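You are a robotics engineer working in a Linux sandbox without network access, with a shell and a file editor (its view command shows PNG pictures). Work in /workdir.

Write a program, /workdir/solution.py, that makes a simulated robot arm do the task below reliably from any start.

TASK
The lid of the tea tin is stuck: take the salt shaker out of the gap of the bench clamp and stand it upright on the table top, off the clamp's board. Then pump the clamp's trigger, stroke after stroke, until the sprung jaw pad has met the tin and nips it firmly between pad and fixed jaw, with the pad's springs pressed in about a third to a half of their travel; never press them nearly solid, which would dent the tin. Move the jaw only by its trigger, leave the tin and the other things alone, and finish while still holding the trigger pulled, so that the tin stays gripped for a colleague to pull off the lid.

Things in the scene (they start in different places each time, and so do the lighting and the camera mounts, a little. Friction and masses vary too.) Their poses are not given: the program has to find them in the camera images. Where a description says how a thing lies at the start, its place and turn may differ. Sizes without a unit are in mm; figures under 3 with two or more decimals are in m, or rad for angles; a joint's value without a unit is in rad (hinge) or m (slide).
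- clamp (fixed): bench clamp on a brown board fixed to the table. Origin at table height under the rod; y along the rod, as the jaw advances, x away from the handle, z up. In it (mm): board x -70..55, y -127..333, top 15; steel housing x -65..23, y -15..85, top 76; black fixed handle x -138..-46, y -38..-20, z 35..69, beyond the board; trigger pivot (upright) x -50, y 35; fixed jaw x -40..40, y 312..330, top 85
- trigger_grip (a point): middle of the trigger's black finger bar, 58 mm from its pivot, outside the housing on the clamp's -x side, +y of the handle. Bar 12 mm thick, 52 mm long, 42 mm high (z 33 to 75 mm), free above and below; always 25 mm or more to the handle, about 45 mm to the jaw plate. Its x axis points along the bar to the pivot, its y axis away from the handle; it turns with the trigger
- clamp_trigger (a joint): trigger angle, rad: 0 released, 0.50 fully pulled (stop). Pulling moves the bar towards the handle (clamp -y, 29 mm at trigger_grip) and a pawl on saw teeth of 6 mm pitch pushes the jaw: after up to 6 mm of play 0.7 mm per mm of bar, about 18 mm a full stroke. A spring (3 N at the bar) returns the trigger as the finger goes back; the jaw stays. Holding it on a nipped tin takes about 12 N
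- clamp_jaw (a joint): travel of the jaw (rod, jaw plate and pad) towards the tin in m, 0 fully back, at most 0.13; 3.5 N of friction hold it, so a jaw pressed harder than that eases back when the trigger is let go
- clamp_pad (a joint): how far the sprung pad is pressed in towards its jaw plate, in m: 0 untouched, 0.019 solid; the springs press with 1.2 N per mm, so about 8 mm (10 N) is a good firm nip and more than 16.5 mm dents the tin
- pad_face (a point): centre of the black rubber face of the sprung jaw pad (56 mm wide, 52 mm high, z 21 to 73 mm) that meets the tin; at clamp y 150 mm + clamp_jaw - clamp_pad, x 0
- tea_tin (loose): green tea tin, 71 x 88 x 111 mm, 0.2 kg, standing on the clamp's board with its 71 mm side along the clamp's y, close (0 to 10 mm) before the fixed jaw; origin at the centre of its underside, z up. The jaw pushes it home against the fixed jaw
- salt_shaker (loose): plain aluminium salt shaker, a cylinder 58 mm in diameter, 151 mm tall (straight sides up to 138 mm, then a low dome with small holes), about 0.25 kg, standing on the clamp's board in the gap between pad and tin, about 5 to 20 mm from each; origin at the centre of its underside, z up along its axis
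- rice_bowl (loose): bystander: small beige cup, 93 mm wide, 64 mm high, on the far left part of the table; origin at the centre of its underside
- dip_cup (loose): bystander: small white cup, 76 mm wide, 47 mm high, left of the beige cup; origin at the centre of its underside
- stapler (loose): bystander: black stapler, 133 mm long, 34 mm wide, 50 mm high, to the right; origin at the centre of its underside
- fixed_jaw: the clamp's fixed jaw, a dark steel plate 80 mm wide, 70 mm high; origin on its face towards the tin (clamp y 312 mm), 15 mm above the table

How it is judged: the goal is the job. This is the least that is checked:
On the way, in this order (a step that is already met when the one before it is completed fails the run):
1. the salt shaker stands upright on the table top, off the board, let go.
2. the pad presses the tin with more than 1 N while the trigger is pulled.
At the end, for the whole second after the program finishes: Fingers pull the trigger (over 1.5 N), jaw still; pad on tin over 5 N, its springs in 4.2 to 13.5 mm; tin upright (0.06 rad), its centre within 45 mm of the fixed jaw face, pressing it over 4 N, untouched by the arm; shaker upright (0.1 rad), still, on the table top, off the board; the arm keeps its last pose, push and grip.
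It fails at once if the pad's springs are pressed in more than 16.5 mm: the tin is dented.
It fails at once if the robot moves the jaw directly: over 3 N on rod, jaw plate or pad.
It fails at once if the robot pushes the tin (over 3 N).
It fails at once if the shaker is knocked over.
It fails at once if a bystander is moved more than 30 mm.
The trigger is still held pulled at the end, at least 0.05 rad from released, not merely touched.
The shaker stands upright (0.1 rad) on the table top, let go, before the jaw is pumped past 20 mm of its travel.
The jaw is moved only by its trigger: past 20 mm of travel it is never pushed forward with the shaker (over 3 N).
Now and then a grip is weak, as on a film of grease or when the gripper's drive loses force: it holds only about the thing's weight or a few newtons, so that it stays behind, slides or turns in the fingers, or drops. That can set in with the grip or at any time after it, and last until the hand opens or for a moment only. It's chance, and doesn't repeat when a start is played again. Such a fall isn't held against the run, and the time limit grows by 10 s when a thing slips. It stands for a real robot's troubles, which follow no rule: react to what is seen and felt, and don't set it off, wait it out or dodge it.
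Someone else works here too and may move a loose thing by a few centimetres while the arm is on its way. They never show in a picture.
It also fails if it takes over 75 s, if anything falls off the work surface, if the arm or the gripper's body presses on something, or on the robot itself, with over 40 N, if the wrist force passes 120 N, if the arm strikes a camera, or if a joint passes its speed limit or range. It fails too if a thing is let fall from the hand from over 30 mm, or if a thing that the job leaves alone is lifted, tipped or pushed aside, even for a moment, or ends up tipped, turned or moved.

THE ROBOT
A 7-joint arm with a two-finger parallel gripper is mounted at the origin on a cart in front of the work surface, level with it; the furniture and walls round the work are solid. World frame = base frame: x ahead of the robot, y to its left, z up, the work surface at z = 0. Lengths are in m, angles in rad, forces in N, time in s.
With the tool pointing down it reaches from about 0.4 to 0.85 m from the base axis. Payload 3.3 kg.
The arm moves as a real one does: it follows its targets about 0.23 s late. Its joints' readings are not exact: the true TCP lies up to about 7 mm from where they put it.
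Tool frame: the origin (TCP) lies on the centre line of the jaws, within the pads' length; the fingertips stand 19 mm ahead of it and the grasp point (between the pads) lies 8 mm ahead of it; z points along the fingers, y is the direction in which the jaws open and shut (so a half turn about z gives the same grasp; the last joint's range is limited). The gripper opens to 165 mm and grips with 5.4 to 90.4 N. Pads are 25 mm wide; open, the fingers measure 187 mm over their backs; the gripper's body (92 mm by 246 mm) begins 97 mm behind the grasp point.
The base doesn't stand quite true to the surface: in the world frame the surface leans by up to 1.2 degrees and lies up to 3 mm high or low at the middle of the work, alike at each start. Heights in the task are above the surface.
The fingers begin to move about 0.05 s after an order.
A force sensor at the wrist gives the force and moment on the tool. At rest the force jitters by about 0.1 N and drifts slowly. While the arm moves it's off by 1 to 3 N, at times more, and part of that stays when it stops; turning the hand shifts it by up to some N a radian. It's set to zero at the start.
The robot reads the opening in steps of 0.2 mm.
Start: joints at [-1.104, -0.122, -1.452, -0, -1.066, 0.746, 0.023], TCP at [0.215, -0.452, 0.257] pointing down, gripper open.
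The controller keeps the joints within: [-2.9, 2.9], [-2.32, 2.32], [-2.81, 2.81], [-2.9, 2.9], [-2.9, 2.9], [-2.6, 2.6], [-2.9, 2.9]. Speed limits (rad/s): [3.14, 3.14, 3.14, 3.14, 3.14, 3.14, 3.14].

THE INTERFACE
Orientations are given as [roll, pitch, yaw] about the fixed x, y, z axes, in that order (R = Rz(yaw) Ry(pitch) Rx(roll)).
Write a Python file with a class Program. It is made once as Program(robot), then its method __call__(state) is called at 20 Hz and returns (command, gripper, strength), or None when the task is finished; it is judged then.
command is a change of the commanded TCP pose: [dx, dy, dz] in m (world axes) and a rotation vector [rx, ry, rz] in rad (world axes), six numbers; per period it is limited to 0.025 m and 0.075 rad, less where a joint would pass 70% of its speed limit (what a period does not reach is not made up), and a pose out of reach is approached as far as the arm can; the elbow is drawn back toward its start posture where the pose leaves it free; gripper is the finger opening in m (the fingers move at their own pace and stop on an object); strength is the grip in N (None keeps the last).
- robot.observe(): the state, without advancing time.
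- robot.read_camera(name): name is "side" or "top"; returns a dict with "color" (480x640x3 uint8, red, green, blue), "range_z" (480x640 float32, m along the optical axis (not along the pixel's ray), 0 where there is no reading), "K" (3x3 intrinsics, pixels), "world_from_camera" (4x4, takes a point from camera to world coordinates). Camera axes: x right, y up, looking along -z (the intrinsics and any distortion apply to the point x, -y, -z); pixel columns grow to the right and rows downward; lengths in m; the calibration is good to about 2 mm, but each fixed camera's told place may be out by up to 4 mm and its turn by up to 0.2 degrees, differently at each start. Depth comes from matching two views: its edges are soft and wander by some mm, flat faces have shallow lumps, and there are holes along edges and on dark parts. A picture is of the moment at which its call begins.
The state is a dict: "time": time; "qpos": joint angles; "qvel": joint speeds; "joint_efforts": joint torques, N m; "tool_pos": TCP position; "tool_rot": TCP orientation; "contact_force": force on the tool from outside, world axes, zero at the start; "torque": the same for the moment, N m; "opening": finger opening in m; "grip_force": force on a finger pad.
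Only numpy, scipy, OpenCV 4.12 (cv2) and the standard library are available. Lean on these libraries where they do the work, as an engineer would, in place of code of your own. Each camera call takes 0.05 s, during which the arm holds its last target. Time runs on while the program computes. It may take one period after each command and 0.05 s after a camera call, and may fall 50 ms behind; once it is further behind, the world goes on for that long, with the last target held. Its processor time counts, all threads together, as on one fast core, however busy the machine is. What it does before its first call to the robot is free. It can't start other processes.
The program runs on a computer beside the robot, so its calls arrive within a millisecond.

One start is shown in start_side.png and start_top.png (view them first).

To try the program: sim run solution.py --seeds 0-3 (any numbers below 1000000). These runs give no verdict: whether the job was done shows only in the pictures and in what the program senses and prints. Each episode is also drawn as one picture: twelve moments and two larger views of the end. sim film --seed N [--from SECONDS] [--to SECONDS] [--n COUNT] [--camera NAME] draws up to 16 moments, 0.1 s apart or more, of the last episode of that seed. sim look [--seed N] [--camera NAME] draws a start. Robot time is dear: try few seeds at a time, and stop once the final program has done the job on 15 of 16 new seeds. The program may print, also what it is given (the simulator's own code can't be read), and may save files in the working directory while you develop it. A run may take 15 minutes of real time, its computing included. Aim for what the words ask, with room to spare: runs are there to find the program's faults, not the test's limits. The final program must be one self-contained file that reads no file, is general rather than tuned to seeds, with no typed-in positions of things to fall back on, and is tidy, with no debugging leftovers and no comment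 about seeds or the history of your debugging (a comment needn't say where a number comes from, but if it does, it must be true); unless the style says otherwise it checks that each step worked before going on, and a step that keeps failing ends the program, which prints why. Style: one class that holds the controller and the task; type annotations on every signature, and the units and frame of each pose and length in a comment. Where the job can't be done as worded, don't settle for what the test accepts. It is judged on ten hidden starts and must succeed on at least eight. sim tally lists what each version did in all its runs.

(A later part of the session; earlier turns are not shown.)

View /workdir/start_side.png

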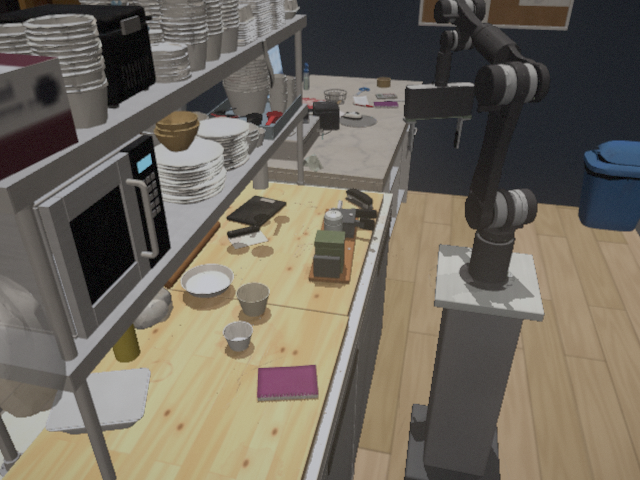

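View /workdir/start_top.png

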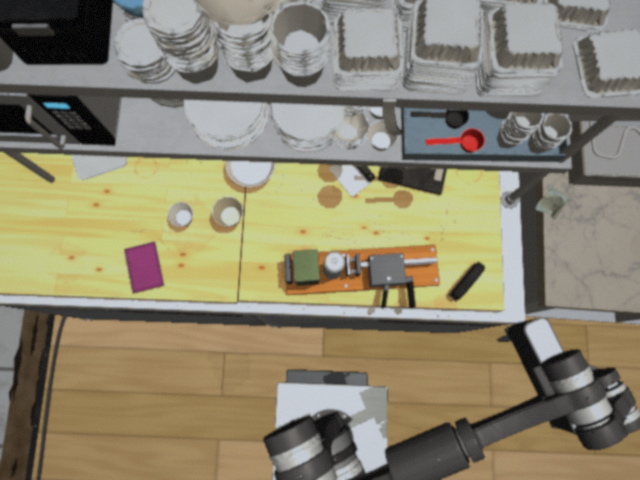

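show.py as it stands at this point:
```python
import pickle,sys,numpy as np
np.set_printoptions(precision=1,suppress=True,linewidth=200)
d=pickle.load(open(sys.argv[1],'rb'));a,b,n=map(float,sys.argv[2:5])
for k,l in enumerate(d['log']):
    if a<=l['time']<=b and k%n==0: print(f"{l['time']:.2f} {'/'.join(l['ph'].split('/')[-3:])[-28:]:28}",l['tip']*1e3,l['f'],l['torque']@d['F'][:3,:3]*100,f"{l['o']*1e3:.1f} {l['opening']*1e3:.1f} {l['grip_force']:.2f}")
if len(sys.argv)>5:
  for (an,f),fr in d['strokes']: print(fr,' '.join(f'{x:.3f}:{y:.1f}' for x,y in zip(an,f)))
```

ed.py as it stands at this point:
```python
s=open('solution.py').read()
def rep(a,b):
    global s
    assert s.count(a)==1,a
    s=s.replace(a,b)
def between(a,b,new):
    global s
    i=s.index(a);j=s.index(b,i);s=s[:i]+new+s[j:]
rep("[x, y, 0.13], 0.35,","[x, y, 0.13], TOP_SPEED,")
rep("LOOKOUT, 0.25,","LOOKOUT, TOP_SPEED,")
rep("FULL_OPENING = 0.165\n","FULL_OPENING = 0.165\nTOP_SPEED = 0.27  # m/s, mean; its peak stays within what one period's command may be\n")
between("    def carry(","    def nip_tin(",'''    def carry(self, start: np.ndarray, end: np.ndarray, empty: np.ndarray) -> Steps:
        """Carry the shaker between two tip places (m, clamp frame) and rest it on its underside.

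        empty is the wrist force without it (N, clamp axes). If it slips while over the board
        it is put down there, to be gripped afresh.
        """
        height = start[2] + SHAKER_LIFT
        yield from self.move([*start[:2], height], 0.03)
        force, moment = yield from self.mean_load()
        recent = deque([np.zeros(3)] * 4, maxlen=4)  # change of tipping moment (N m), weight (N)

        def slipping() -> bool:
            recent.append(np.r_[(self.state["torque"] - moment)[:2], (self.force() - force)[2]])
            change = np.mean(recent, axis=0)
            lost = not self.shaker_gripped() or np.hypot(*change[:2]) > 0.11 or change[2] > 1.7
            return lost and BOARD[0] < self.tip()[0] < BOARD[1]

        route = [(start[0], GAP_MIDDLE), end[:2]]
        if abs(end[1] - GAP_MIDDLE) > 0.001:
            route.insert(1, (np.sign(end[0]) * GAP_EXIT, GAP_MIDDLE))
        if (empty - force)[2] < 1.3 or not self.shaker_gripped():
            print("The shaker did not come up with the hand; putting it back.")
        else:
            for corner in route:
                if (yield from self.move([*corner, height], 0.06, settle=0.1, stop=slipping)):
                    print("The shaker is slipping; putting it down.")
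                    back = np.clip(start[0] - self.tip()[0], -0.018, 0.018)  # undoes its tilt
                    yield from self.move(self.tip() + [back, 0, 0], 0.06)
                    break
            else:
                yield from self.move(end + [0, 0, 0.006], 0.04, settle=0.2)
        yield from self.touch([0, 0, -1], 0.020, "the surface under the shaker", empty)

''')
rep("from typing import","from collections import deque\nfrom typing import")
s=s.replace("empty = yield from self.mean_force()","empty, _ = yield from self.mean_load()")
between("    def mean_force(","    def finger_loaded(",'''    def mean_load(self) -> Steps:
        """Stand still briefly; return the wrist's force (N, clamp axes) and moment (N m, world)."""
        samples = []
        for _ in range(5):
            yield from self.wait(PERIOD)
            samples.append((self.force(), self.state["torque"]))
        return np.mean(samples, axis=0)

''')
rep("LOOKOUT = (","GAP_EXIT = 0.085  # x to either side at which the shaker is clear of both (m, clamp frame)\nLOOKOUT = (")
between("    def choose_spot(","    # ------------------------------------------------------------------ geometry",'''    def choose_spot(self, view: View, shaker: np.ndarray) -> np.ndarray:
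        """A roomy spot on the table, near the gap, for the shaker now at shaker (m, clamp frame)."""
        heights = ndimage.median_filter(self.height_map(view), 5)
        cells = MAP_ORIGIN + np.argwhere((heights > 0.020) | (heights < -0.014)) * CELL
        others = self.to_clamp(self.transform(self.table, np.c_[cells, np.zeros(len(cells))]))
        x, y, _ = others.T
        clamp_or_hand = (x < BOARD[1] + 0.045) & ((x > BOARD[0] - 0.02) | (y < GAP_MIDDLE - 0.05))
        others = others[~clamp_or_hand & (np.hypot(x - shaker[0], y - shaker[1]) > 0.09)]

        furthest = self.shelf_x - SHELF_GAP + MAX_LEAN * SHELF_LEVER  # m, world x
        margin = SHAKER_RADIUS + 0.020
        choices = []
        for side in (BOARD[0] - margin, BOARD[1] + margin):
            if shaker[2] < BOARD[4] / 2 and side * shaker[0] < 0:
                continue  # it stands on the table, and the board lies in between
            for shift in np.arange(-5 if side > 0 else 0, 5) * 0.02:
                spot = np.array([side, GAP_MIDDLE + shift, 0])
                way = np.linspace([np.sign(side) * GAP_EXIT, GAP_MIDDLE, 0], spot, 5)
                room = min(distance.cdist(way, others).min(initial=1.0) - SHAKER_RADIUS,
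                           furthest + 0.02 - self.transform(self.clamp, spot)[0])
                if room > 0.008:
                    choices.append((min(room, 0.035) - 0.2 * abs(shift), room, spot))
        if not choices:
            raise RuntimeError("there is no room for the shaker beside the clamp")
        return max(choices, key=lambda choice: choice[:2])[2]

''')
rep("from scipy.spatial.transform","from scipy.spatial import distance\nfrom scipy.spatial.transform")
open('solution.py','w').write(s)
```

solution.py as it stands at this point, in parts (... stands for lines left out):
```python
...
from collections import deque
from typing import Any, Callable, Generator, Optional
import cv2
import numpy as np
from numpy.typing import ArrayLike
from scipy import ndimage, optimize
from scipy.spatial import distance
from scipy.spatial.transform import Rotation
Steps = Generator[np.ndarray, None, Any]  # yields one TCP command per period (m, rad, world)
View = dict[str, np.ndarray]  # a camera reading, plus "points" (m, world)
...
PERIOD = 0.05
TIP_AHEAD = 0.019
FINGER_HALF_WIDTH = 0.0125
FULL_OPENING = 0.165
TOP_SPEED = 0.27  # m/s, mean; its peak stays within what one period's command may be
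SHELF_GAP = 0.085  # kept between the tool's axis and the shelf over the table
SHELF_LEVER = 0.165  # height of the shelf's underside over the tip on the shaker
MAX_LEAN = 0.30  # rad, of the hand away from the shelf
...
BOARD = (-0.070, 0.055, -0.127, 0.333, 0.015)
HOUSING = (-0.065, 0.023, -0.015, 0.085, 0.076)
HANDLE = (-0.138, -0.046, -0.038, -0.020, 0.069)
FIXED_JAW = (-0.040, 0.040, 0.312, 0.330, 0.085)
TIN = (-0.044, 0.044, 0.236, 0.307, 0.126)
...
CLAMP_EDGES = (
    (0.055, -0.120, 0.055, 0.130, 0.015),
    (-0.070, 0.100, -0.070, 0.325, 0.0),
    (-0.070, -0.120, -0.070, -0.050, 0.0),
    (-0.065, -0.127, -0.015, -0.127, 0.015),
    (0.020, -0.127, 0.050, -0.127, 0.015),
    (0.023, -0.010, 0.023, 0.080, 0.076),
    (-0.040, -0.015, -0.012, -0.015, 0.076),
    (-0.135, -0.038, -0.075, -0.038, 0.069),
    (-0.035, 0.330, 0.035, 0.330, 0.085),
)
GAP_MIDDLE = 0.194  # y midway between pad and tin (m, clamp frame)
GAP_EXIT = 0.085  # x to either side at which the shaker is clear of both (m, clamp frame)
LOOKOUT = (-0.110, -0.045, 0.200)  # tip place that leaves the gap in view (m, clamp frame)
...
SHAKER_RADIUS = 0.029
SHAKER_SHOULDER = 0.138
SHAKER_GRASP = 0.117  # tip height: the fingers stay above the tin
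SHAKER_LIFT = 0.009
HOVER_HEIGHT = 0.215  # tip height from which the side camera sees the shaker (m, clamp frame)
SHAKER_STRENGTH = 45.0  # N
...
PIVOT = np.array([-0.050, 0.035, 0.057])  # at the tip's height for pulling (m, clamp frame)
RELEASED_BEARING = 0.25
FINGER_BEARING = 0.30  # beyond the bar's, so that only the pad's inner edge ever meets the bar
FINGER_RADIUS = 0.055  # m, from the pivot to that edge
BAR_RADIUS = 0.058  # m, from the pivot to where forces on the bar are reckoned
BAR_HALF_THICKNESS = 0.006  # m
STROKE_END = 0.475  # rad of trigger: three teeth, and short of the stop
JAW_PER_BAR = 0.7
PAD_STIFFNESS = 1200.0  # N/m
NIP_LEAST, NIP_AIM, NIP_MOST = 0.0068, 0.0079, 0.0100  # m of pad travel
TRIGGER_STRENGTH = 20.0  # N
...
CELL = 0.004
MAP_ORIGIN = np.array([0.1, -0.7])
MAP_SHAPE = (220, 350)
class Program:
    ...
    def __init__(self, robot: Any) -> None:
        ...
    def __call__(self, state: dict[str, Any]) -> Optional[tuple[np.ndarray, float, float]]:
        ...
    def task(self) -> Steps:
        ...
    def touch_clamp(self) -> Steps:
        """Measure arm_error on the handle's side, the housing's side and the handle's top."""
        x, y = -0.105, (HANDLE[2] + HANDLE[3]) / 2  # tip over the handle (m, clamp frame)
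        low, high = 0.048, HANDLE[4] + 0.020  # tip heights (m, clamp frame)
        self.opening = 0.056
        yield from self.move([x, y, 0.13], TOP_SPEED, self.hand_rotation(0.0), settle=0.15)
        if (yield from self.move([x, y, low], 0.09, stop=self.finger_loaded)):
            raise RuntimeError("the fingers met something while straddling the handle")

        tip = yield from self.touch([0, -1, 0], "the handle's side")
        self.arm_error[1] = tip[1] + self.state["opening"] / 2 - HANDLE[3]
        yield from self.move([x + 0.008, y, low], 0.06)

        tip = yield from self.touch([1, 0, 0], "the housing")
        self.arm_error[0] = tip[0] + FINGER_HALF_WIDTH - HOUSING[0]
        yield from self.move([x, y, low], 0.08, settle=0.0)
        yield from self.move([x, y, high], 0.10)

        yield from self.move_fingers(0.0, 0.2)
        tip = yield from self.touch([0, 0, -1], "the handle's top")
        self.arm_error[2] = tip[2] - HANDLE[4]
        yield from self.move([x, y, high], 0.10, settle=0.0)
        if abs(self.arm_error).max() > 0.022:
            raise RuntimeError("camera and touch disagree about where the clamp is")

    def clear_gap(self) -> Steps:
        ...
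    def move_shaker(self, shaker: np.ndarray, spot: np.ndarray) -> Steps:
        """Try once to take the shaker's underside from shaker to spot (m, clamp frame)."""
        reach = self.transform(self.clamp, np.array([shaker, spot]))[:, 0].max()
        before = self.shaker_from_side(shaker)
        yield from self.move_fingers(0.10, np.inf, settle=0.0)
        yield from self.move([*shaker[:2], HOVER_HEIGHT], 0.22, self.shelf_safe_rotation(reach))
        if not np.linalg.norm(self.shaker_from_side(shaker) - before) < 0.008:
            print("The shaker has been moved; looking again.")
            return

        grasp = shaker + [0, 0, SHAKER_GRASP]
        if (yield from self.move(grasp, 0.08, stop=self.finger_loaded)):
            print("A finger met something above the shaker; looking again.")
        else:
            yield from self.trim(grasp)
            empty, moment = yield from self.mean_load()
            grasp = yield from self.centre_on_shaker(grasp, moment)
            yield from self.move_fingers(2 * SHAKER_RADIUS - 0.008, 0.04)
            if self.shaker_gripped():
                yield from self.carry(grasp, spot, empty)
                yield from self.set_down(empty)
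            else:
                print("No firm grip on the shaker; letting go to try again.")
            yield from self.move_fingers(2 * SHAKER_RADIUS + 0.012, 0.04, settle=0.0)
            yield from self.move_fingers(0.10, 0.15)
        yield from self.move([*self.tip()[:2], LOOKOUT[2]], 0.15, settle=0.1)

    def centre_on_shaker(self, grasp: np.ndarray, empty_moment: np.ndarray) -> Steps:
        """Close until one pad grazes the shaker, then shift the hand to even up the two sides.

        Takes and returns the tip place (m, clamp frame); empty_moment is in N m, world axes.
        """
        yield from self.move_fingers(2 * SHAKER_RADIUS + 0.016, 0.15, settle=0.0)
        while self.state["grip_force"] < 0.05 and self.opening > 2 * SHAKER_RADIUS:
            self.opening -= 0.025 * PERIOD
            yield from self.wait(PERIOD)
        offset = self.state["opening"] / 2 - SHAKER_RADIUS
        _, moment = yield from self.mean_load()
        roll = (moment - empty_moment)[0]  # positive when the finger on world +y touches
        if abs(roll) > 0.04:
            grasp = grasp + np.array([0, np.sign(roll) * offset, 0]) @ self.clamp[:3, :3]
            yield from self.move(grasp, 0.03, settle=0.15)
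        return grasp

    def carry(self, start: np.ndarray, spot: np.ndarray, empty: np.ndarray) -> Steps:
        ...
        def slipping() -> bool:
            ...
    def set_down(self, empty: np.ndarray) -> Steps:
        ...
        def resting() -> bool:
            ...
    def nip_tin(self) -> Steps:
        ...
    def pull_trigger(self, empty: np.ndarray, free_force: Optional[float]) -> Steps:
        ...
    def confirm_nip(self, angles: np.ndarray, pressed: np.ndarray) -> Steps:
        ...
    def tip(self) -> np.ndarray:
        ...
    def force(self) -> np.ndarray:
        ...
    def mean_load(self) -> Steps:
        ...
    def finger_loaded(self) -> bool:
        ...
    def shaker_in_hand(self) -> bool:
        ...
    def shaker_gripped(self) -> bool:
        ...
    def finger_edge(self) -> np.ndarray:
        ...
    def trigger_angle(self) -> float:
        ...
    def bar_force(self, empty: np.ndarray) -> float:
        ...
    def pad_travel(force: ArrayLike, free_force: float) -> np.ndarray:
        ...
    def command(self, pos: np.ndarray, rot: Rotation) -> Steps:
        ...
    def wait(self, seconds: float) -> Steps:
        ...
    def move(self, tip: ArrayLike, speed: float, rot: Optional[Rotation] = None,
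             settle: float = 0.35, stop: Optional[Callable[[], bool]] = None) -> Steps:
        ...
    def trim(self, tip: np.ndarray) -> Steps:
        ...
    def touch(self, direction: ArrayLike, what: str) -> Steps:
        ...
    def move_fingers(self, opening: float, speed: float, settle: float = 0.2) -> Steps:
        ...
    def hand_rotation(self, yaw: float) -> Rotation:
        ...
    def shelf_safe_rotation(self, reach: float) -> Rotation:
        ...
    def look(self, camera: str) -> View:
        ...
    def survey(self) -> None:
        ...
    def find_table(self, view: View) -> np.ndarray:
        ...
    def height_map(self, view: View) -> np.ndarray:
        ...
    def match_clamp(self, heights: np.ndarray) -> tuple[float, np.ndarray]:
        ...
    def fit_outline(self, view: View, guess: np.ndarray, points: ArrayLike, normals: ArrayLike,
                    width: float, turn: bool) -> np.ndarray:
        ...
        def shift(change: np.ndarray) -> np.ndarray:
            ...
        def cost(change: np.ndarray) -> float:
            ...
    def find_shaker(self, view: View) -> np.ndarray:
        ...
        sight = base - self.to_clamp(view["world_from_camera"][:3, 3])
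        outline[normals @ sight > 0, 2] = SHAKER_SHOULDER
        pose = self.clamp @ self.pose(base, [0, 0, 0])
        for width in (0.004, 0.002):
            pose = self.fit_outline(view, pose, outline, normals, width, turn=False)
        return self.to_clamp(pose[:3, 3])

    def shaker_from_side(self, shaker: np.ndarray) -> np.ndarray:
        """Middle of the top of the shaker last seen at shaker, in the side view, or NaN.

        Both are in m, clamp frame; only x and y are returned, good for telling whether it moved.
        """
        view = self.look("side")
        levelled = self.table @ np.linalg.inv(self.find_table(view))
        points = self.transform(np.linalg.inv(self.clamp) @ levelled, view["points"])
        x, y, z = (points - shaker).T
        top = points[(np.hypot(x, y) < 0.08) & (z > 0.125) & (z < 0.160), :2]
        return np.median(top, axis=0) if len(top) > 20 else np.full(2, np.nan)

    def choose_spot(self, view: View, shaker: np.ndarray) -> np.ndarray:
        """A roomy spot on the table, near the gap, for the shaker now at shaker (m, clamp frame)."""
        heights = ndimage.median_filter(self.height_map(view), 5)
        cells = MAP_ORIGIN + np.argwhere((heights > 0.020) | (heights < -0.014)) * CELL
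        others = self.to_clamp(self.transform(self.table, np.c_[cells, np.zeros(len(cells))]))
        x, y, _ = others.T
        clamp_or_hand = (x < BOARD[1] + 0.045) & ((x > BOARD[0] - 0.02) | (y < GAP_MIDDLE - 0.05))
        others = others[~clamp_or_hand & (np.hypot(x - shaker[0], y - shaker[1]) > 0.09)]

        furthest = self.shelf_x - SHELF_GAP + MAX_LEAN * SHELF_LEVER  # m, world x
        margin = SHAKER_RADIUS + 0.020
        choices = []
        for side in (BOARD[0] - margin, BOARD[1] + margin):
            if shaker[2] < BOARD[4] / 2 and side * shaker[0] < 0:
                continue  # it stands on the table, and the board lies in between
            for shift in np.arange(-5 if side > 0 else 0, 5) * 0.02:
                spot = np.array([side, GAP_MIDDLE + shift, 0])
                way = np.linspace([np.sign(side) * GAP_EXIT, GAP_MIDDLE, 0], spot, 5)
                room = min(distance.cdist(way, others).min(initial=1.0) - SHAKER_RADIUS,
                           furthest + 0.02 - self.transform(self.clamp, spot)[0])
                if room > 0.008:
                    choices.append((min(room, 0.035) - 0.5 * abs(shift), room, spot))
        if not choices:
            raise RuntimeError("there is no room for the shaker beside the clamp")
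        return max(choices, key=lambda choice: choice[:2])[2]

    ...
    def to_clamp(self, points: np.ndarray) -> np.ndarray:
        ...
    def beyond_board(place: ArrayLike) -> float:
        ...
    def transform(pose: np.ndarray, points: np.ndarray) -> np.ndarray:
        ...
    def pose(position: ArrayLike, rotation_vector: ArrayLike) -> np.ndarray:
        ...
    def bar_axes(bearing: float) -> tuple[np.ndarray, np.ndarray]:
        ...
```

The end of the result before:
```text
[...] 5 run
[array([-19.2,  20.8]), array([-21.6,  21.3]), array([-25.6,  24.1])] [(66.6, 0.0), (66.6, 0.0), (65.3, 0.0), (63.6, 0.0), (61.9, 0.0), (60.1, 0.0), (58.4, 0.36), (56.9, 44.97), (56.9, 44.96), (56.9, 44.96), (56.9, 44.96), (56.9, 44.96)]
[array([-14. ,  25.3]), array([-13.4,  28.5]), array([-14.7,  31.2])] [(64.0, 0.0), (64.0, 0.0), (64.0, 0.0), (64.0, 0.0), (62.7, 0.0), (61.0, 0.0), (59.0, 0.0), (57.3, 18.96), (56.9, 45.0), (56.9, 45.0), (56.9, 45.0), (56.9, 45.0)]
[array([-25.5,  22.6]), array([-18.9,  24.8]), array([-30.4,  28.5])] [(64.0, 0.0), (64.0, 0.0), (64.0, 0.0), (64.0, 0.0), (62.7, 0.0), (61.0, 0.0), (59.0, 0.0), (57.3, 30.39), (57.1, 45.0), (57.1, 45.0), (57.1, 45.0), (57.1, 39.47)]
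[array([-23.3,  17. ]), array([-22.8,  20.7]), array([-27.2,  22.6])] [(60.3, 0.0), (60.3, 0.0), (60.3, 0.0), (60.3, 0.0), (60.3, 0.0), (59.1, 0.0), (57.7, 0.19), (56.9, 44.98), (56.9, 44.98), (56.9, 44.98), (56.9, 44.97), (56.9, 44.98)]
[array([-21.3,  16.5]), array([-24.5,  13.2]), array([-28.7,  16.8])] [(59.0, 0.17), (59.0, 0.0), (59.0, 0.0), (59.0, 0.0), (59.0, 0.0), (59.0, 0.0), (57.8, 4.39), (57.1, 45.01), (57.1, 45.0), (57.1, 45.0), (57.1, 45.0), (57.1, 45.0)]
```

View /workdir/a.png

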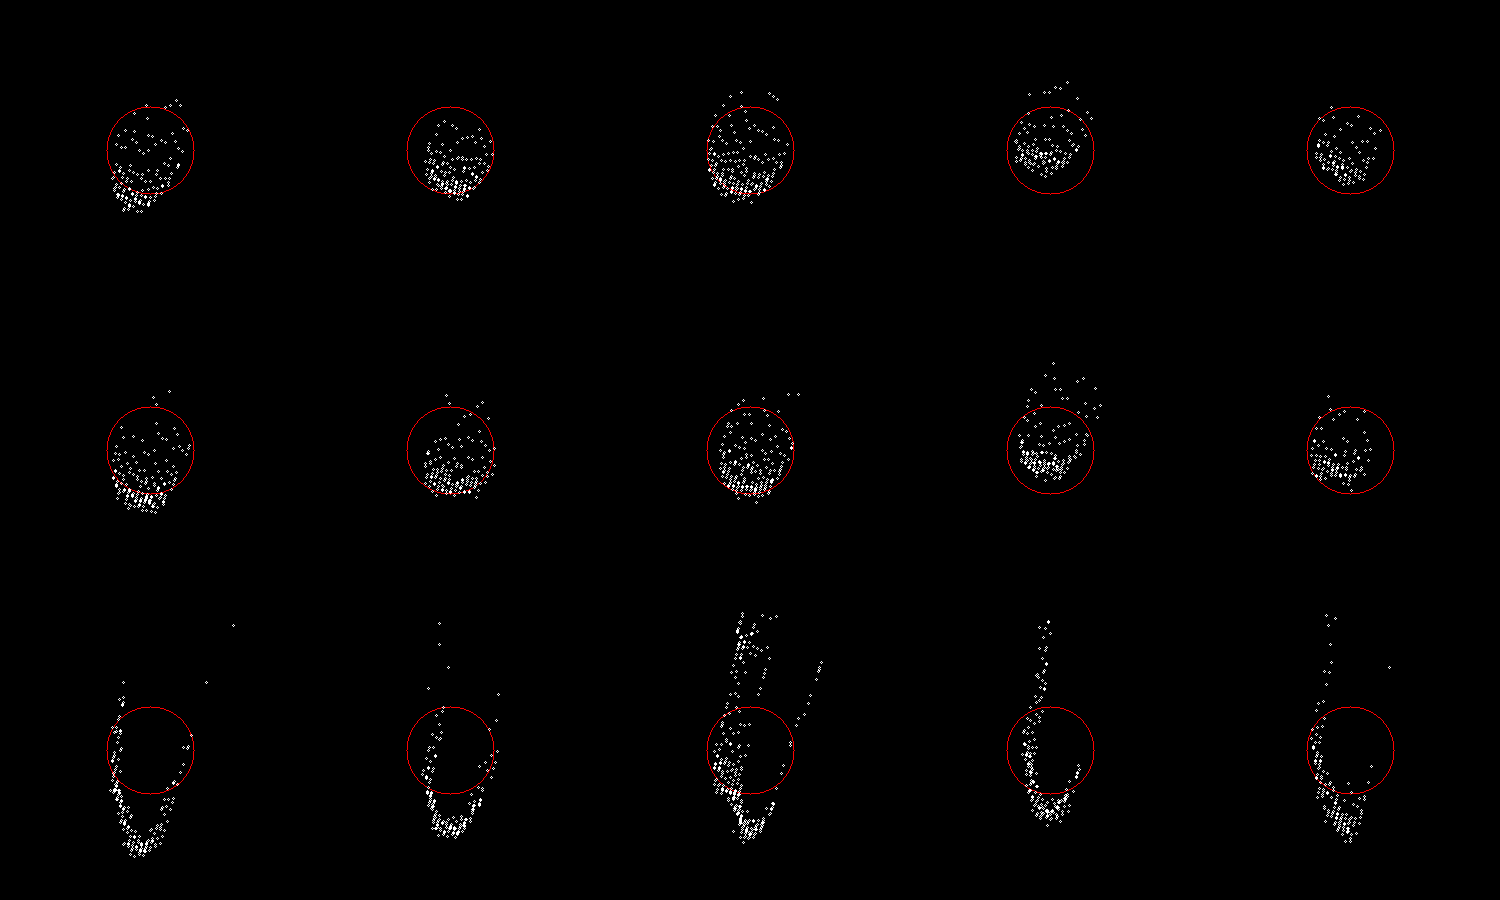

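```bash
cd /workdir; python3 show.py data/r9696945891.pkl 17.2 20 1; python3 - <<'E'
exec(open('ed.py').read().split('rep("[x, y')[0])
rep("HANDLE[4] + 0.020","HANDLE[4] + 0.025")
rep("> 0.022:","> 0.025:")
between("        before = self.shaker_from_side","    def centre_on_shaker",'''        seen_at = self.shaker_from_side(shaker)
        self.opening = 0.10
        yield from self.move([*shaker[:2], HOVER_HEIGHT], 0.22, self.shelf_safe_rotation(reach))
        if self.shaker_moved(shaker, seen_at):
            return

        grasp = shaker + [0, 0, SHAKER_GRASP]
        if (yield from self.move(grasp, 0.08, stop=self.finger_loaded)):
            print("A finger met something above the shaker; looking again.")
        elif not self.shaker_moved(shaker, seen_at):
            yield from self.trim(grasp)
            empty, moment = yield from self.mean_load()
            grasp = yield from self.centre_on_shaker(grasp, moment)
            yield from self.move_fingers(2 * SHAKER_RADIUS - 0.008, 0.04)
            if self.shaker_gripped():
                yield from self.carry(grasp, spot, empty)
                yield from self.set_down(empty)
            else:
                print("No firm grip on the shaker; letting go to try again.")
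            yield from self.move_fingers(2 * SHAKER_RADIUS + 0.012, 0.04, settle=0.0)
            yield from self.move_fingers(0.10, 0.15)
        yield from self.move([*self.tip()[:2], LOOKOUT[2]], 0.15, settle=0.1)

''')
rep("""        yield from self.move_fingers(2 * SHAKER_RADIUS + 0.016, 0.15, settle=0.0)
""","")
rep("self.opening -= 0.025 * PERIOD","self.opening -= (0.12 if self.opening > 2 * SHAKER_RADIUS + 0.02 else 0.025) * PERIOD")
between("    def shaker_from_side(","    def choose_spot(",'''    def shaker_from_side(self, shaker: np.ndarray) -> float:
        """How far (m) to one side of shaker (m, clamp frame) the side camera sees it, or NaN."""
        view = self.look("side")
        place = self.transform(self.clamp, shaker)
        levelled = self.table @ np.linalg.inv(self.find_table(view))
        x, y, z = (self.transform(levelled, view["points"]) - place).T
        dx, dy, _ = place - view["world_from_camera"][:3, 3]
        top = (np.hypot(x, y) < 0.10) & (z > 0.125) & (z < 0.160)
        aside = (dx * y[top] - dy * x[top]) / np.hypot(dx, dy)
        return np.percentile(aside, [2, 98]).mean() if len(aside) > 20 else np.nan

    def shaker_moved(self, shaker: np.ndarray, seen_at: float) -> bool:
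        """Whether two side views agree that shaker (m, clamp frame) is not at seen_at (m) now."""
        if any(abs(self.shaker_from_side(shaker) - seen_at) < 0.008 for _ in range(2)):
            return False
        print("The shaker has been moved; looking again.")
        return True

''')
open('solution.py','w').write(s)
E
cat solution.py; awk 'length>100' solution.py
```

```text
17.22 ove_shaker/move_fingers/wait [-11.6 193.8 132.2] [-1.7  0.7 -3. ] [ 1.2  3.8 -5.4] 50.0 57.1 39.47
17.27 ove_shaker/move_fingers/wait [-11.5 193.8 132.3] [-1.7  0.8 -2.8] [-2.9  2.9 -4.6] 50.0 57.1 38.05
17.32 move_shaker/carry/wait       [-11.4 193.9 132.6] [-1.7  0.9 -1.8] [-4.2  2.5 -5.2] 50.0 57.1 37.88
17.37 move_shaker/carry/wait       [-11.1 194.  132.8] [-1.3  1.3 -1.8] [ 2.7 -0.4 -5.4] 50.0 56.9 37.81
17.42                              [-10.8 194.1 132.9] [-1.2  0.7 -2.4] [ 0.1  2.7 -5. ] 50.0 56.9 37.86
"""Take the salt shaker out of the bench clamp, then pump the clamp until it nips the tea tin.

The clamp is found in the top picture and then touched, which ties the picture to the arm.
The shaker is taken by the part that stands above the tin and carried low, sideways out of the
gap. The trigger is pumped by one finger of the wide-open hand while the arm stands still; the
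load on that finger tells how far the pad's springs are pressed in.

Units are m, rad, N and s throughout. Frames:
  world  the robot's base frame.
  table  the world frame, levelled so that z = 0 is the table top.
  clamp  origin on the table under the rod, y as the jaw advances, x away from the handle, z up.
A pose is a 4x4 matrix. The "tip" is the point midway between the two fingertips.
"""
from collections import deque
from typing import Any, Callable, Generator, Optional

import cv2
import numpy as np
from numpy.typing import ArrayLike
from scipy import ndimage, optimize
from scipy.spatial import distance
from scipy.spatial.transform import Rotation

Steps = Generator[np.ndarray, None, Any]  # yields one TCP command per period (m, rad, world)
View = dict[str, np.ndarray]  # a camera reading, plus "points" (m, world)

# Robot (s; lengths in m, tool frame).
PERIOD = 0.05
TIP_AHEAD = 0.019
FINGER_HALF_WIDTH = 0.0125
FULL_OPENING = 0.165
TOP_SPEED = 0.27  # m/s, mean; its peak stays within what one period's command may be
SHELF_GAP = 0.085  # kept between the tool's axis and the shelf over the table
SHELF_LEVER = 0.165  # height of the shelf's underside over the tip on the shaker
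MAX_LEAN = 0.30  # rad, of the hand away from the shelf

# Boxes as x from, x to, y from, y to, top (m, clamp frame).
BOARD = (-0.070, 0.055, -0.127, 0.333, 0.015)
HOUSING = (-0.065, 0.023, -0.015, 0.085, 0.076)
HANDLE = (-0.138, -0.046, -0.038, -0.020, 0.069)
FIXED_JAW = (-0.040, 0.040, 0.312, 0.330, 0.085)
TIN = (-0.044, 0.044, 0.236, 0.307, 0.126)
# Edges that show clearly from above, as x, y of each end and z (m, clamp frame).
CLAMP_EDGES = (
    (0.055, -0.120, 0.055, 0.130, 0.015),
    (-0.070, 0.100, -0.070, 0.325, 0.0),
    (-0.070, -0.120, -0.070, -0.050, 0.0),
    (-0.065, -0.127, -0.015, -0.127, 0.015),
    (0.020, -0.127, 0.050, -0.127, 0.015),
    (0.023, -0.010, 0.023, 0.080, 0.076),
    (-0.040, -0.015, -0.012, -0.015, 0.076),
    (-0.135, -0.038, -0.075, -0.038, 0.069),
    (-0.035, 0.330, 0.035, 0.330, 0.085),
)
GAP_MIDDLE = 0.194  # y midway between pad and tin (m, clamp frame)
GAP_EXIT = 0.085  # x to either side at which the shaker is clear of both (m, clamp frame)
LOOKOUT = (-0.110, -0.045, 0.200)  # tip place that leaves the gap in view (m, clamp frame)

# Shaker (m; heights above its underside).
SHAKER_RADIUS = 0.029
SHAKER_SHOULDER = 0.138
SHAKER_GRASP = 0.117  # tip height: the fingers stay above the tin
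SHAKER_LIFT = 0.009
HOVER_HEIGHT = 0.215  # tip height from which the side camera sees the shaker (m, clamp frame)
SHAKER_STRENGTH = 45.0  # N

# Trigger. A bearing is the bar's direction from the pivot, from clamp -x towards +y (rad).
PIVOT = np.array([-0.050, 0.035, 0.057])  # at the tip's height for pulling (m, clamp frame)
RELEASED_BEARING = 0.25
FINGER_BEARING = 0.30  # beyond the bar's, so that only the pad's inner edge ever meets the bar
FINGER_RADIUS = 0.055  # m, from the pivot to that edge
BAR_RADIUS = 0.058  # m, from the pivot to where forces on the bar are reckoned
BAR_HALF_THICKNESS = 0.006  # m
STROKE_END = 0.475  # rad of trigger: three teeth, and short of the stop
JAW_PER_BAR = 0.7
PAD_STIFFNESS = 1200.0  # N/m
NIP_LEAST, NIP_AIM, NIP_MOST = 0.0068, 0.0079, 0.0100  # m of pad travel
TRIGGER_STRENGTH = 20.0  # N

# Height map (m, table frame; rows run along x, columns along y).
CELL = 0.004
MAP_ORIGIN = np.array([0.1, -0.7])
MAP_SHAPE = (220, 350)


class Program:
    """The controller and the task, written as generators that yield one command per period."""

    def __init__(self, robot: Any) -> None:
        cv2.setNumThreads(1)
        self.robot = robot
        self.state = robot.observe()
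        self.target_pos = np.array(self.state["tool_pos"])  # commanded TCP (m, world)
        self.target_rot = Rotation.from_euler("xyz", self.state["tool_rot"])  # world
        self.opening = FULL_OPENING  # commanded, m
        self.strength = SHAKER_STRENGTH  # commanded, N
        self.table = np.eye(4)  # pose of the table in the world, as the top camera sees it
        self.clamp = np.eye(4)  # pose of the clamp in the world, as the top camera sees it
        self.arm_error = np.zeros(3)  # arm's reading minus the true place (m, clamp frame)
        self.shelf_x = np.inf  # front of the shelf (m, world)
        self.steps = self.task()

    def __call__(self, state: dict[str, Any]) -> Optional[tuple[np.ndarray, float, float]]:
        self.state = state
        try:
            command = next(self.steps, None)
        except RuntimeError as reason:
            print(f"Giving up: {reason}")
            return None
        return None if command is None else (command, self.opening, self.strength)

    # ------------------------------------------------------------------ the task

    def task(self) -> Steps:
        self.survey()
        yield from self.touch_clamp()
        yield from self.clear_gap()
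        yield from self.nip_tin()

    def touch_clamp(self) -> Steps:
        """Measure arm_error on the handle's side, the housing's side and the handle's top."""
        x, y = -0.105, (HANDLE[2] + HANDLE[3]) / 2  # tip over the handle (m, clamp frame)
        low, high = 0.048, HANDLE[4] + 0.025  # tip heights (m, clamp frame)
        self.opening = 0.056
        yield from self.move([x, y, 0.13], TOP_SPEED, self.hand_rotation(0.0), settle=0.15)
        if (yield from self.move([x, y, low], 0.09, stop=self.finger_loaded)):
            raise RuntimeError("the fingers met something while straddling the handle")

        tip = yield from self.touch([0, -1, 0], "the handle's side")
        self.arm_error[1] = tip[1] + self.state["opening"] / 2 - HANDLE[3]
        yield from self.move([x + 0.008, y, low], 0.06)

        tip = yield from self.touch([1, 0, 0], "the housing")
        self.arm_error[0] = tip[0] + FINGER_HALF_WIDTH - HOUSING[0]
        yield from self.move([x, y, low], 0.08, settle=0.0)
        yield from self.move([x, y, high], 0.10)

        yield from self.move_fingers(0.0, 0.2)
        tip = yield from self.touch([0, 0, -1], "the handle's top")
        self.arm_error[2] = tip[2] - HANDLE[4]
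        yield from self.move([x, y, high], 0.10, settle=0.0)
        if abs(self.arm_error).max() > 0.025:
            raise RuntimeError("camera and touch disagree about where the clamp is")

    def clear_gap(self) -> Steps:
        """Move the shaker until the top camera shows it standing at its spot on the table."""
        spot = None
        for tries_left in range(5, -1, -1):
            yield from self.move(LOOKOUT, TOP_SPEED, self.shelf_safe_rotation(0.0))
            view = self.look("top")
            shaker = self.find_shaker(view)
            if spot is not None and np.linalg.norm(shaker - spot) < 0.014:
                return
            if tries_left:
                spot = self.choose_spot(view, shaker)
                yield from self.move_shaker(shaker, spot)
        raise RuntimeError("the shaker could not be stood on the table")

    def move_shaker(self, shaker: np.ndarray, spot: np.ndarray) -> Steps:
        """Try once to take the shaker's underside from shaker to spot (m, clamp frame)."""
        reach = self.transform(self.clamp, np.array([shaker, spot]))[:, 0].max()
        seen_at = self.shaker_from_side(shaker)
        self.opening = 0.10
        yield from self.move([*shaker[:2], HOVER_HEIGHT], 0.22, self.shelf_safe_rotation(reach))
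        if self.shaker_moved(shaker, seen_at):
            return

        grasp = shaker + [0, 0, SHAKER_GRASP]
        if (yield from self.move(grasp, 0.08, stop=self.finger_loaded)):
            print("A finger met something above the shaker; looking again.")
        elif not self.shaker_moved(shaker, seen_at):
            yield from self.trim(grasp)
            empty, moment = yield from self.mean_load()
            grasp = yield from self.centre_on_shaker(grasp, moment)
            yield from self.move_fingers(2 * SHAKER_RADIUS - 0.008, 0.04)
            if self.shaker_gripped():
                yield from self.carry(grasp, spot, empty)
                yield from self.set_down(empty)
            else:
                print("No firm grip on the shaker; letting go to try again.")
            yield from self.move_fingers(2 * SHAKER_RADIUS + 0.012, 0.04, settle=0.0)
            yield from self.move_fingers(0.10, 0.15)
        yield from self.move([*self.tip()[:2], LOOKOUT[2]], 0.15, settle=0.1)

    def centre_on_shaker(self, grasp: np.ndarray, empty_moment: np.ndarray) -> Steps:
        """Close until one pad grazes the shaker, then shift the hand to even up the two sides.

        Takes and returns the tip place (m, clamp frame); empty_moment is in N m, world axes.
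        """
        while self.state["grip_force"] < 0.05 and self.opening > 2 * SHAKER_RADIUS:
            self.opening -= (0.12 if self.opening > 2 * SHAKER_RADIUS + 0.02 else 0.025) * PERIOD
            yield from self.wait(PERIOD)
        offset = self.state["opening"] / 2 - SHAKER_RADIUS
        _, moment = yield from self.mean_load()
        roll = (moment - empty_moment)[0]  # positive when the finger on world +y touches
        if abs(roll) > 0.04:
            grasp = grasp + np.array([0, np.sign(roll) * offset, 0]) @ self.clamp[:3, :3]
            yield from self.move(grasp, 0.03, settle=0.15)
        return grasp

    def carry(self, start: np.ndarray, spot: np.ndarray, empty: np.ndarray) -> Steps:
        """Lift the shaker from tip place start and carry it over spot (m, clamp frame).

        empty is the wrist force without it (N, clamp axes). Stops short if the shaker slips,
        except over the board's edge, where it could not stand.
        """
        height = start[2] + SHAKER_LIFT
        route = [spot[:2]]
        yield from self.move([*start[:2], height], 0.03, settle=0.15)
        if self.beyond_board(start) < 0:
            yield from self.move([start[0], GAP_MIDDLE, height], 0.02, settle=0.1)
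            if abs(spot[1] - GAP_MIDDLE) > 0.001:
                route.insert(0, np.array([np.sign(spot[0]) * GAP_EXIT, GAP_MIDDLE]))
        yield from self.wait(0.2)
        force, moment = yield from self.mean_load()
        if (empty - force)[2] < 1.3 or not self.shaker_gripped():
            print("The shaker did not come up with the hand; letting go to try again.")
            return
        recent = deque([(0.0, 0.0)] * 4, maxlen=4)

        def slipping() -> bool:
            recent.append(((self.state["torque"] - moment)[1], (self.force() - force)[2]))
            drag, relief = np.mean(recent, axis=0)  # N m about the jaws' axis, N of weight
            weak = not self.shaker_gripped() or abs(drag) > 0.11 or relief > 1.7
            over_edge = 0 < self.beyond_board(self.tip()) < SHAKER_RADIUS
            return not self.shaker_in_hand() or (weak and not over_edge)

        for corner in route:
            # Each leg takes a second or more, so that inertia does not feel like a slip.
            speed = np.clip(np.linalg.norm(corner - self.tip()[:2]), 0.01, 0.06)
            if (yield from self.move([*corner, height], speed, settle=0.15, stop=slipping)):
                print("The shaker is slipping; putting it down.")
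                tip = self.tip()
                if self.beyond_board(tip) < SHAKER_RADIUS / 2:
                    # Dragged over the board it tilts; going back a little rights it.
                    tip[0] += np.clip(start[0] - tip[0], -0.018, 0.018)
                yield from self.move(tip, 0.06)
                return
        yield from self.wait(0.2)

    def set_down(self, empty: np.ndarray) -> Steps:
        """Lower the shaker until it rests; empty is the wrist force without it (N, clamp axes)."""
        def resting() -> bool:
            return (self.force() - empty)[2] > 0.5 or not self.shaker_in_hand()

        x, y, z = self.tip()
        # Over the board, going any deeper would put a finger on the tin.
        floor, depth = (0.0, 0.008) if self.beyond_board(self.tip()) > 0 else (BOARD[4], 0.001)
        level = floor + SHAKER_GRASP  # tip height with the shaker standing (m, clamp frame)
        for height, speed in ((min(z, level + 0.005), 0.04), (level - depth, 0.01)):
            if resting() or (yield from self.move([x, y, height], speed, stop=resting)):
                return

    def nip_tin(self) -> Steps:
        """Pump the trigger until the tin is nipped, and keep it pulled."""
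        along, across = self.bar_axes(FINGER_BEARING)
        place = (PIVOT + (FINGER_RADIUS + FINGER_HALF_WIDTH) * along
                 + (BAR_HALF_THICKNESS + 0.007 - FULL_OPENING / 2) * across)  # tip (m, clamp frame)
        self.opening, self.strength = FULL_OPENING, TRIGGER_STRENGTH
        yield from self.move(place + [0, 0, 0.04], 0.15, self.hand_rotation(-FINGER_BEARING))
        if (yield from self.move(place, 0.06, stop=self.finger_loaded)):
            raise RuntimeError("a finger met something on its way down beside the trigger")
        yield from self.trim(place)
        empty, _ = yield from self.mean_load()

        free_force = None  # N at the bar that drive the jaw through the empty gap
        for stroke in range(1, 13):
            angles, forces = yield from self.pull_trigger(empty, free_force)
            if free_force is None:
                driving = forces[(angles > 0.30) & (angles < 0.42)]
                if len(driving) and np.median(driving) > 3.5:
                    free_force = float(np.median(driving))
                elif stroke == 3:
                    raise RuntimeError("pulling the trigger does not drive the jaw")
            else:
                nip = yield from self.confirm_nip(angles, self.pad_travel(forces, free_force))
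                if nip is not None:
                    print(f"Tin nipped on stroke {stroke}, springs in about {nip * 1e3:.1f} mm.")
                    return
            yield from self.move_fingers(FULL_OPENING, 0.16)
            if self.finger_loaded():
                raise RuntimeError("the finger does not come free of the trigger")
        raise RuntimeError("the pad has not nipped the tin after twelve strokes")
< truncated lines 289-387 >
...Rotation] = None,
             settle: float = 0.35, stop: Optional[Callable[[], bool]] = None) -> Steps:
        """Take the tip straight to a place (m, clamp frame) at a mean speed (m/s).

        The hand turns to rot (world) on the way. Halts and returns True if stop() comes true.
        """
        start_pos, start_rot = self.target_pos, self.target_rot
        rot = start_rot if rot is None else rot
        goal = self.transform(self.clamp, tip + self.arm_error) - rot.apply([0, 0, TIP_AHEAD])
        shift, turn = goal - start_pos, (rot * start_rot.inv()).as_rotvec()
        seconds = max(np.linalg.norm(shift) / speed, np.linalg.norm(turn) / 0.8, 0.25)
        phases = np.arange(1, np.ceil((seconds + settle) / PERIOD) + 1) * PERIOD / seconds
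        for share in (1 - np.cos(np.pi * np.minimum(phases, 1))) / 2:
            yield from self.command(start_pos + share * shift,
                                    Rotation.from_rotvec(share * turn) * start_rot)
            if stop is not None and stop():
                yield from self.command(self.state["tool_pos"], self.target_rot)
                return True
        return False

    def trim(self, tip: np.ndarray) -> Steps:
        """Take out what the arm has stopped short of a tip place (m, clamp frame)."""
        error = tip - self.tip()
        if np.linalg.norm(error) > 0.012:
            raise RuntimeError("the arm does not reach its target")
        yield from self.command(self.target_pos + self.clamp[:3, :3] @ error * 0.7, self.target_rot)
        yield from self.wait(0.2)

    def touch(self, direction: ArrayLike, what: str) -> Steps:
        """Creep along a clamp axis until a finger meets what; return the tip (m, clamp frame)."""
        rest = self.force()
        heading = self.clamp[:3, :3] @ direction
        reach, step = 0.050, 0.018 * PERIOD  # m
        for _ in range(round(reach / step)):
            yield from self.command(self.target_pos + step * heading, self.target_rot)
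            if self.finger_loaded() or (rest - self.force()) @ direction > 6.0:
                tip = self.tip()
                lead = (self.target_pos - self.state["tool_pos"]) @ heading
                yield from self.command(self.target_pos - lead * heading, self.target_rot)
                return tip
        raise RuntimeError(f"{what} is not where the camera showed it")

    def move_fingers(self, opening: float, speed: float, settle: float = 0.2) -> Steps:
        """Change the opening (m) at a speed (m/s)."""
        count = int(abs(opening - self.opening) / (speed * PERIOD)) + 1
        for step in np.linspace(self.opening, opening, count + 1)[1:]:
            self.opening = float(step)
            yield from self.wait(PERIOD)
        yield from self.wait(settle)

    def hand_rotation(self, yaw: float) -> Rotation:
        """Hand down (world), its jaws turned by yaw (rad) from the clamp's y."""
        return Rotation.from_matrix(self.clamp[:3, :3]) * Rotation.from_euler("yz", [np.pi, yaw])

    def shelf_safe_rotation(self, reach: float) -> Rotation:
        """Hand down (world), jaws along the shelf, leaning clear of it up to world x = reach (m)."""
        lean = np.clip((reach + SHELF_GAP - self.shelf_x) / SHELF_LEVER, 0, MAX_LEAN)
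        return Rotation.from_matrix(self.table[:3, :3]) * Rotation.from_euler("y", np.pi - lean)

    # ------------------------------------------------------------------ seeing

    def look(self, camera: str) -> View:
        """The mean of three readings of a camera."""
        frames = [self.robot.read_camera(camera) for _ in range(3)]
        depths = np.array([frame["range_z"] for frame in frames])
        readings = (depths > 0).sum(axis=0)
        rows, columns = np.nonzero(readings)
        depth = depths.sum(axis=0)[rows, columns] / readings[rows, columns]
        view = dict(frames[0], color=np.mean([f["color"] for f in frames], 0, dtype=np.float32))
        rays = np.c_[columns, rows, np.ones(len(rows))] @ np.linalg.inv(view["K"]).T * [1, -1, -1]
        view["points"] = self.transform(view["world_from_camera"], rays * depth[:, None])
        return view

    def survey(self) -> None:
        """Find the table, the shelf over it and the clamp."""
        for _ in range(3):
            view = self.look("top")
            self.table = self.find_table(view)
            score, guess = self.match_clamp(self.height_map(view))
            if score > 0.55:
                break
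        else:
            raise RuntimeError("the clamp is not to be seen")
        points, normals = [], []
        for x0, y0, x1, y1, z in CLAMP_EDGES:
            length = np.hypot(x1 - x0, y1 - y0)
            count = int(length / 0.003)
            points += list(np.linspace([x0, y0, z], [x1, y1, z], count))
            normals += [[(y1 - y0) / length, (x0 - x1) / length, 0]] * count
        self.clamp = self.table @ guess
        for width in (0.008, 0.005, 0.0025):
            self.clamp = self.fit_outline(view, self.clamp, points, normals, width, turn=True)

        x, y, z = view["points"].T
        shelf = x[(x > self.clamp[0, 3]) & (abs(y) < 0.3) & (z > 0.25) & (z < 0.7)]
        if len(shelf) > 200:
            self.shelf_x = np.percentile(shelf, 0.5)

    def find_table(self, view: View) -> np.ndarray:
        """The pose of the table in the world, as this camera sees it."""
        x, y, z = view["points"].T
        near = view["points"][(abs(z) < 0.03) & (x > 0.3) & (x < 0.85) & (abs(y) < 0.5)]
        if len(near) < 1000:
            raise RuntimeError("the table is not to be seen")
        terms = np.c_[near[:, :2], np.ones(len(near))]
        flat = np.ones(len(near), bool)
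        for tolerance in (0.012, 0.008, 0.006, 0.005, 0.005):
            plane = np.linalg.lstsq(terms[flat], near[flat, 2], rcond=None)[0]
            flat = abs(terms @ plane - near[:, 2]) < tolerance
        return self.pose([0, 0, plane[2]], [plane[1], -plane[0], 0])

    def height_map(self, view: View) -> np.ndarray:
        """Heights of what lies below the shelf (m, table frame); -1 where nothing is seen."""
        points = self.transform(np.linalg.inv(self.table), view["points"])
        cells = np.round((points[:, :2] - MAP_ORIGIN) / CELL).astype(int)
        inside = ((cells >= 0) & (cells < MAP_SHAPE)).all(axis=1) & (points[:, 2] < 0.22)
        heights = np.full(MAP_SHAPE, -1, np.float32)
        np.maximum.at(heights, tuple(cells[inside].T), points[inside, 2].astype(np.float32))
        return np.where(heights > -1, heights, cv2.dilate(heights, np.ones((3, 3))))

    def match_clamp(self, heights: np.ndarray) -> tuple[float, np.ndarray]:
        """The best correlation of the clamp's shape with the map, and its pose (table frame)."""
        heights = heights.clip(0, TIN[4])
        half = np.array([50, 65])  # cells
        middle = np.array([0, 0.1])  # of the template (m, clamp frame)
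        grid = (np.stack(np.indices(2 * half + 1), axis=-1) - half) * CELL
        matches = []
        for yaw in np.radians(np.arange(-50, 51, 2)):
            turn = Rotation.from_euler("z", yaw).as_matrix()[:2, :2]
            x, y = np.moveaxis(grid @ turn + middle, -1, 0)
            template = np.zeros(x.shape, np.float32)
            for x0, x1, y0, y1, top in (BOARD, HOUSING, HANDLE, FIXED_JAW, TIN):
                template[(x > x0) & (x < x1) & (y > y0) & (y < y1)] = top
            scores = cv2.matchTemplate(heights, template, cv2.TM_CCOEFF_NORMED)
            _, score, _, corner = cv2.minMaxLoc(scores)
            origin = MAP_ORIGIN + (corner[::-1] + half) * CELL - turn @ middle
            matches.append((score, self.pose([*origin, 0], [0, 0, yaw])))
        return max(matches, key=lambda match: match[0])

    def fit_outline(self, view: View, guess: np.ndarray, points: ArrayLike, normals: ArrayLike,
                    width: float, turn: bool) -> np.ndarray:
        """Slide (and turn) a world pose until the colour changes most across an outline.

        points (m) and normals are in that pose's frame; colours are taken width (m) to each side.
        """
        sides = np.array(points) + np.multiply.outer([width, -width], normals)
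        camera_from_guess = np.linalg.inv(view["world_from_camera"]) @ guess

        def shift(change: np.ndarray) -> np.ndarray:
            return self.pose([*change[:2], 0], [0, 0, change[2] if turn else 0])

        def cost(change: np.ndarray) -> float:
            rays = self.transform(camera_from_guess @ shift(change), sides) * [1, -1, -1]
            pixels = (rays / rays[..., 2:] @ view["K"].T)[..., :2].astype(np.float32)
            outer, inner = cv2.remap(view["color"], pixels, None, cv2.INTER_LINEAR)
            return -float(np.linalg.norm(outer - inner, axis=1).mean())

        steps = np.diag([0.003, 0.003, 0.015] if turn else [0.003, 0.003])
        start = np.zeros(len(steps))
        options = {"initial_simplex": np.vstack([start, steps]), "xatol": 1e-4, "fatol": 0.05}
        return guess @ shift(optimize.minimize(cost, start, method="Nelder-Mead", options=options).x)

    def find_shaker(self, view: View) -> np.ndarray:
        """The centre of the standing shaker's underside (m, clamp frame), from the top view."""
        points = self.to_clamp(view["points"])
        x, y, z = points.T
        over_tin = (abs(x) < TIN[1] + 0.02) & (y > TIN[2] - 0.008)
        tall = points[(z > np.where(over_tin, 0.145, 0.137)) & (z < 0.18)
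                      & (np.hypot(x, y - GAP_MIDDLE) < 0.17)
                      & (view["points"][:, 0] < self.shelf_x)]
        if len(tall):
            tall = tall[np.linalg.norm(tall - np.median(tall, axis=0), axis=1) < 0.04]
        if len(tall) < 50:
            raise RuntimeError("no standing shaker is to be seen in or beside the clamp")
        x, y, _ = tall.mean(axis=0)
        base = np.array([x, y, BOARD[4] if self.beyond_board([x, y]) < 0.01 else 0.0])

        # The outline is the far half of the shoulder and the near half of the underside.
        angles = np.linspace(0, 2 * np.pi, 90, endpoint=False)
        normals = np.c_[np.cos(angles), np.sin(angles), np.zeros(len(angles))]
        outline = SHAKER_RADIUS * normals
        sight = base - self.to_clamp(view["world_from_camera"][:3, 3])
        outline[normals @ sight > 0, 2] = SHAKER_SHOULDER
        pose = self.clamp @ self.pose(base, [0, 0, 0])
        for width in (0.004, 0.002):
            pose = self.fit_outline(view, pose, outline, normals, width, turn=False)
        return self.to_clamp(pose[:3, 3])

    def shaker_from_side(self, shaker: np.ndarray) -> float:
        """How far (m) to one side of shaker (m, clamp frame) the side camera sees it, or NaN."""
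        view = self.look("side")
        place = self.transform(self.clamp, shaker)
        levelled = self.table @ np.linalg.inv(self.find_table(view))
        x, y, z = (self.transform(levelled, view["points"]) - place).T
        dx, dy, _ = place - view["world_from_camera"][:3, 3]
        top = (np.hypot(x, y) < 0.10) & (z > 0.125) & (z < 0.160)
        aside = (dx * y[top] - dy * x[top]) / np.hypot(dx, dy)
        return np.percentile(aside, [2, 98]).mean() if len(aside) > 20 else np.nan

    def shaker_moved(self, shaker: np.ndarray, seen_at: float) -> bool:
        """Whether two side views agree that shaker (m, clamp frame) is not at seen_at (m) now."""
        if any(abs(self.shaker_from_side(shaker) - seen_at) < 0.008 for _ in range(2)):
            return False
        print("The shaker has been moved; looking again.")
        return True

    def choose_spot(self, view: View, shaker: np.ndarray) -> np.ndarray:
        """A roomy spot on the table, near the gap, for the shaker now at shaker (m, clamp frame)."""
        heights = ndimage.median_filter(self.height_map(view), 5)
        cells = MAP_ORIGIN + np.argwhere((heights > 0.020) | (heights < -0.014)) * CELL
        others = self.to_clamp(self.transform(self.table, np.c_[cells, np.zeros(len(cells))]))
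        x, y, _ = others.T
        clamp_or_hand = (x < BOARD[1] + 0.045) & ((x > BOARD[0] - 0.02) | (y < GAP_MIDDLE - 0.05))
        others = others[~clamp_or_hand & (np.hypot(x - shaker[0], y - shaker[1]) > 0.09)]

        furthest = self.shelf_x - SHELF_GAP + MAX_LEAN * SHELF_LEVER  # m, world x
        margin = SHAKER_RADIUS + 0.020
        choices = []
        for side in (BOARD[0] - margin, BOARD[1] + margin):
            if shaker[2] < BOARD[4] / 2 and side * shaker[0] < 0:
                continue  # it stands on the table, and the board lies in between
            for shift in np.arange(-5 if side > 0 else 0, 5) * 0.02:
                spot = np.array([side, GAP_MIDDLE + shift, 0])
                way = np.linspace([np.sign(side) * GAP_EXIT, GAP_MIDDLE, 0], spot, 5)
                room = min(distance.cdist(way, others).min(initial=1.0) - SHAKER_RADIUS,
                           furthest + 0.02 - self.transform(self.clamp, spot)[0])
                if room > 0.008:
                    choices.append((min(room, 0.035) - 0.5 * abs(shift), room, spot))
        if not choices:
            raise RuntimeError("there is no room for the shaker beside the clamp")
        return max(choices, key=lambda choice: choice[:2])[2]

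    # ------------------------------------------------------------------ geometry

    def to_clamp(self, points: np.ndarray) -> np.ndarray:
        """World points (m) in the clamp frame."""
        return self.transform(np.linalg.inv(self.clamp), points)

    @staticmethod
    def beyond_board(place: ArrayLike) -> float:
        """How far (m) a place (m, clamp frame) lies outside the board's long edges."""
        return max(BOARD[0] - place[0], place[0] - BOARD[1])

    @staticmethod
    def transform(pose: np.ndarray, points: np.ndarray) -> np.ndarray:
        """Points (m) given in a pose's own frame, in the frame that the pose is given in."""
        return points @ pose[:3, :3].T + pose[:3, 3]

    @staticmethod
    def pose(position: ArrayLike, rotation_vector: ArrayLike) -> np.ndarray:
        """A pose from a position (m) and a rotation vector (rad) in one frame."""
        matrix = np.eye(4)
        matrix[:3, :3] = Rotation.from_rotvec(rotation_vector).as_matrix()
        matrix[:3, 3] = position
        return matrix

    @staticmethod
    def bar_axes(bearing: float) -> tuple[np.ndarray, np.ndarray]:
        """Unit vectors (clamp axes) out along a bar at a bearing (rad), and away from the handle."""
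        sin, cos = np.sin(bearing), np.cos(bearing)
        return np.array([-cos, sin, 0]), np.array([sin, cos, 0])
        """Hand down (world), jaws along the shelf, leaning clear of it up to world x = reach (m)."""
        return guess @ shift(optimize.minimize(cost, start, method="Nelder-Mead", options=options).x)
        """A roomy spot on the table, near the gap, for the shaker now at shaker (m, clamp frame)."""
        """Unit vectors (clamp axes) out along a bar at a bearing (rad), and away from the handle."""
```

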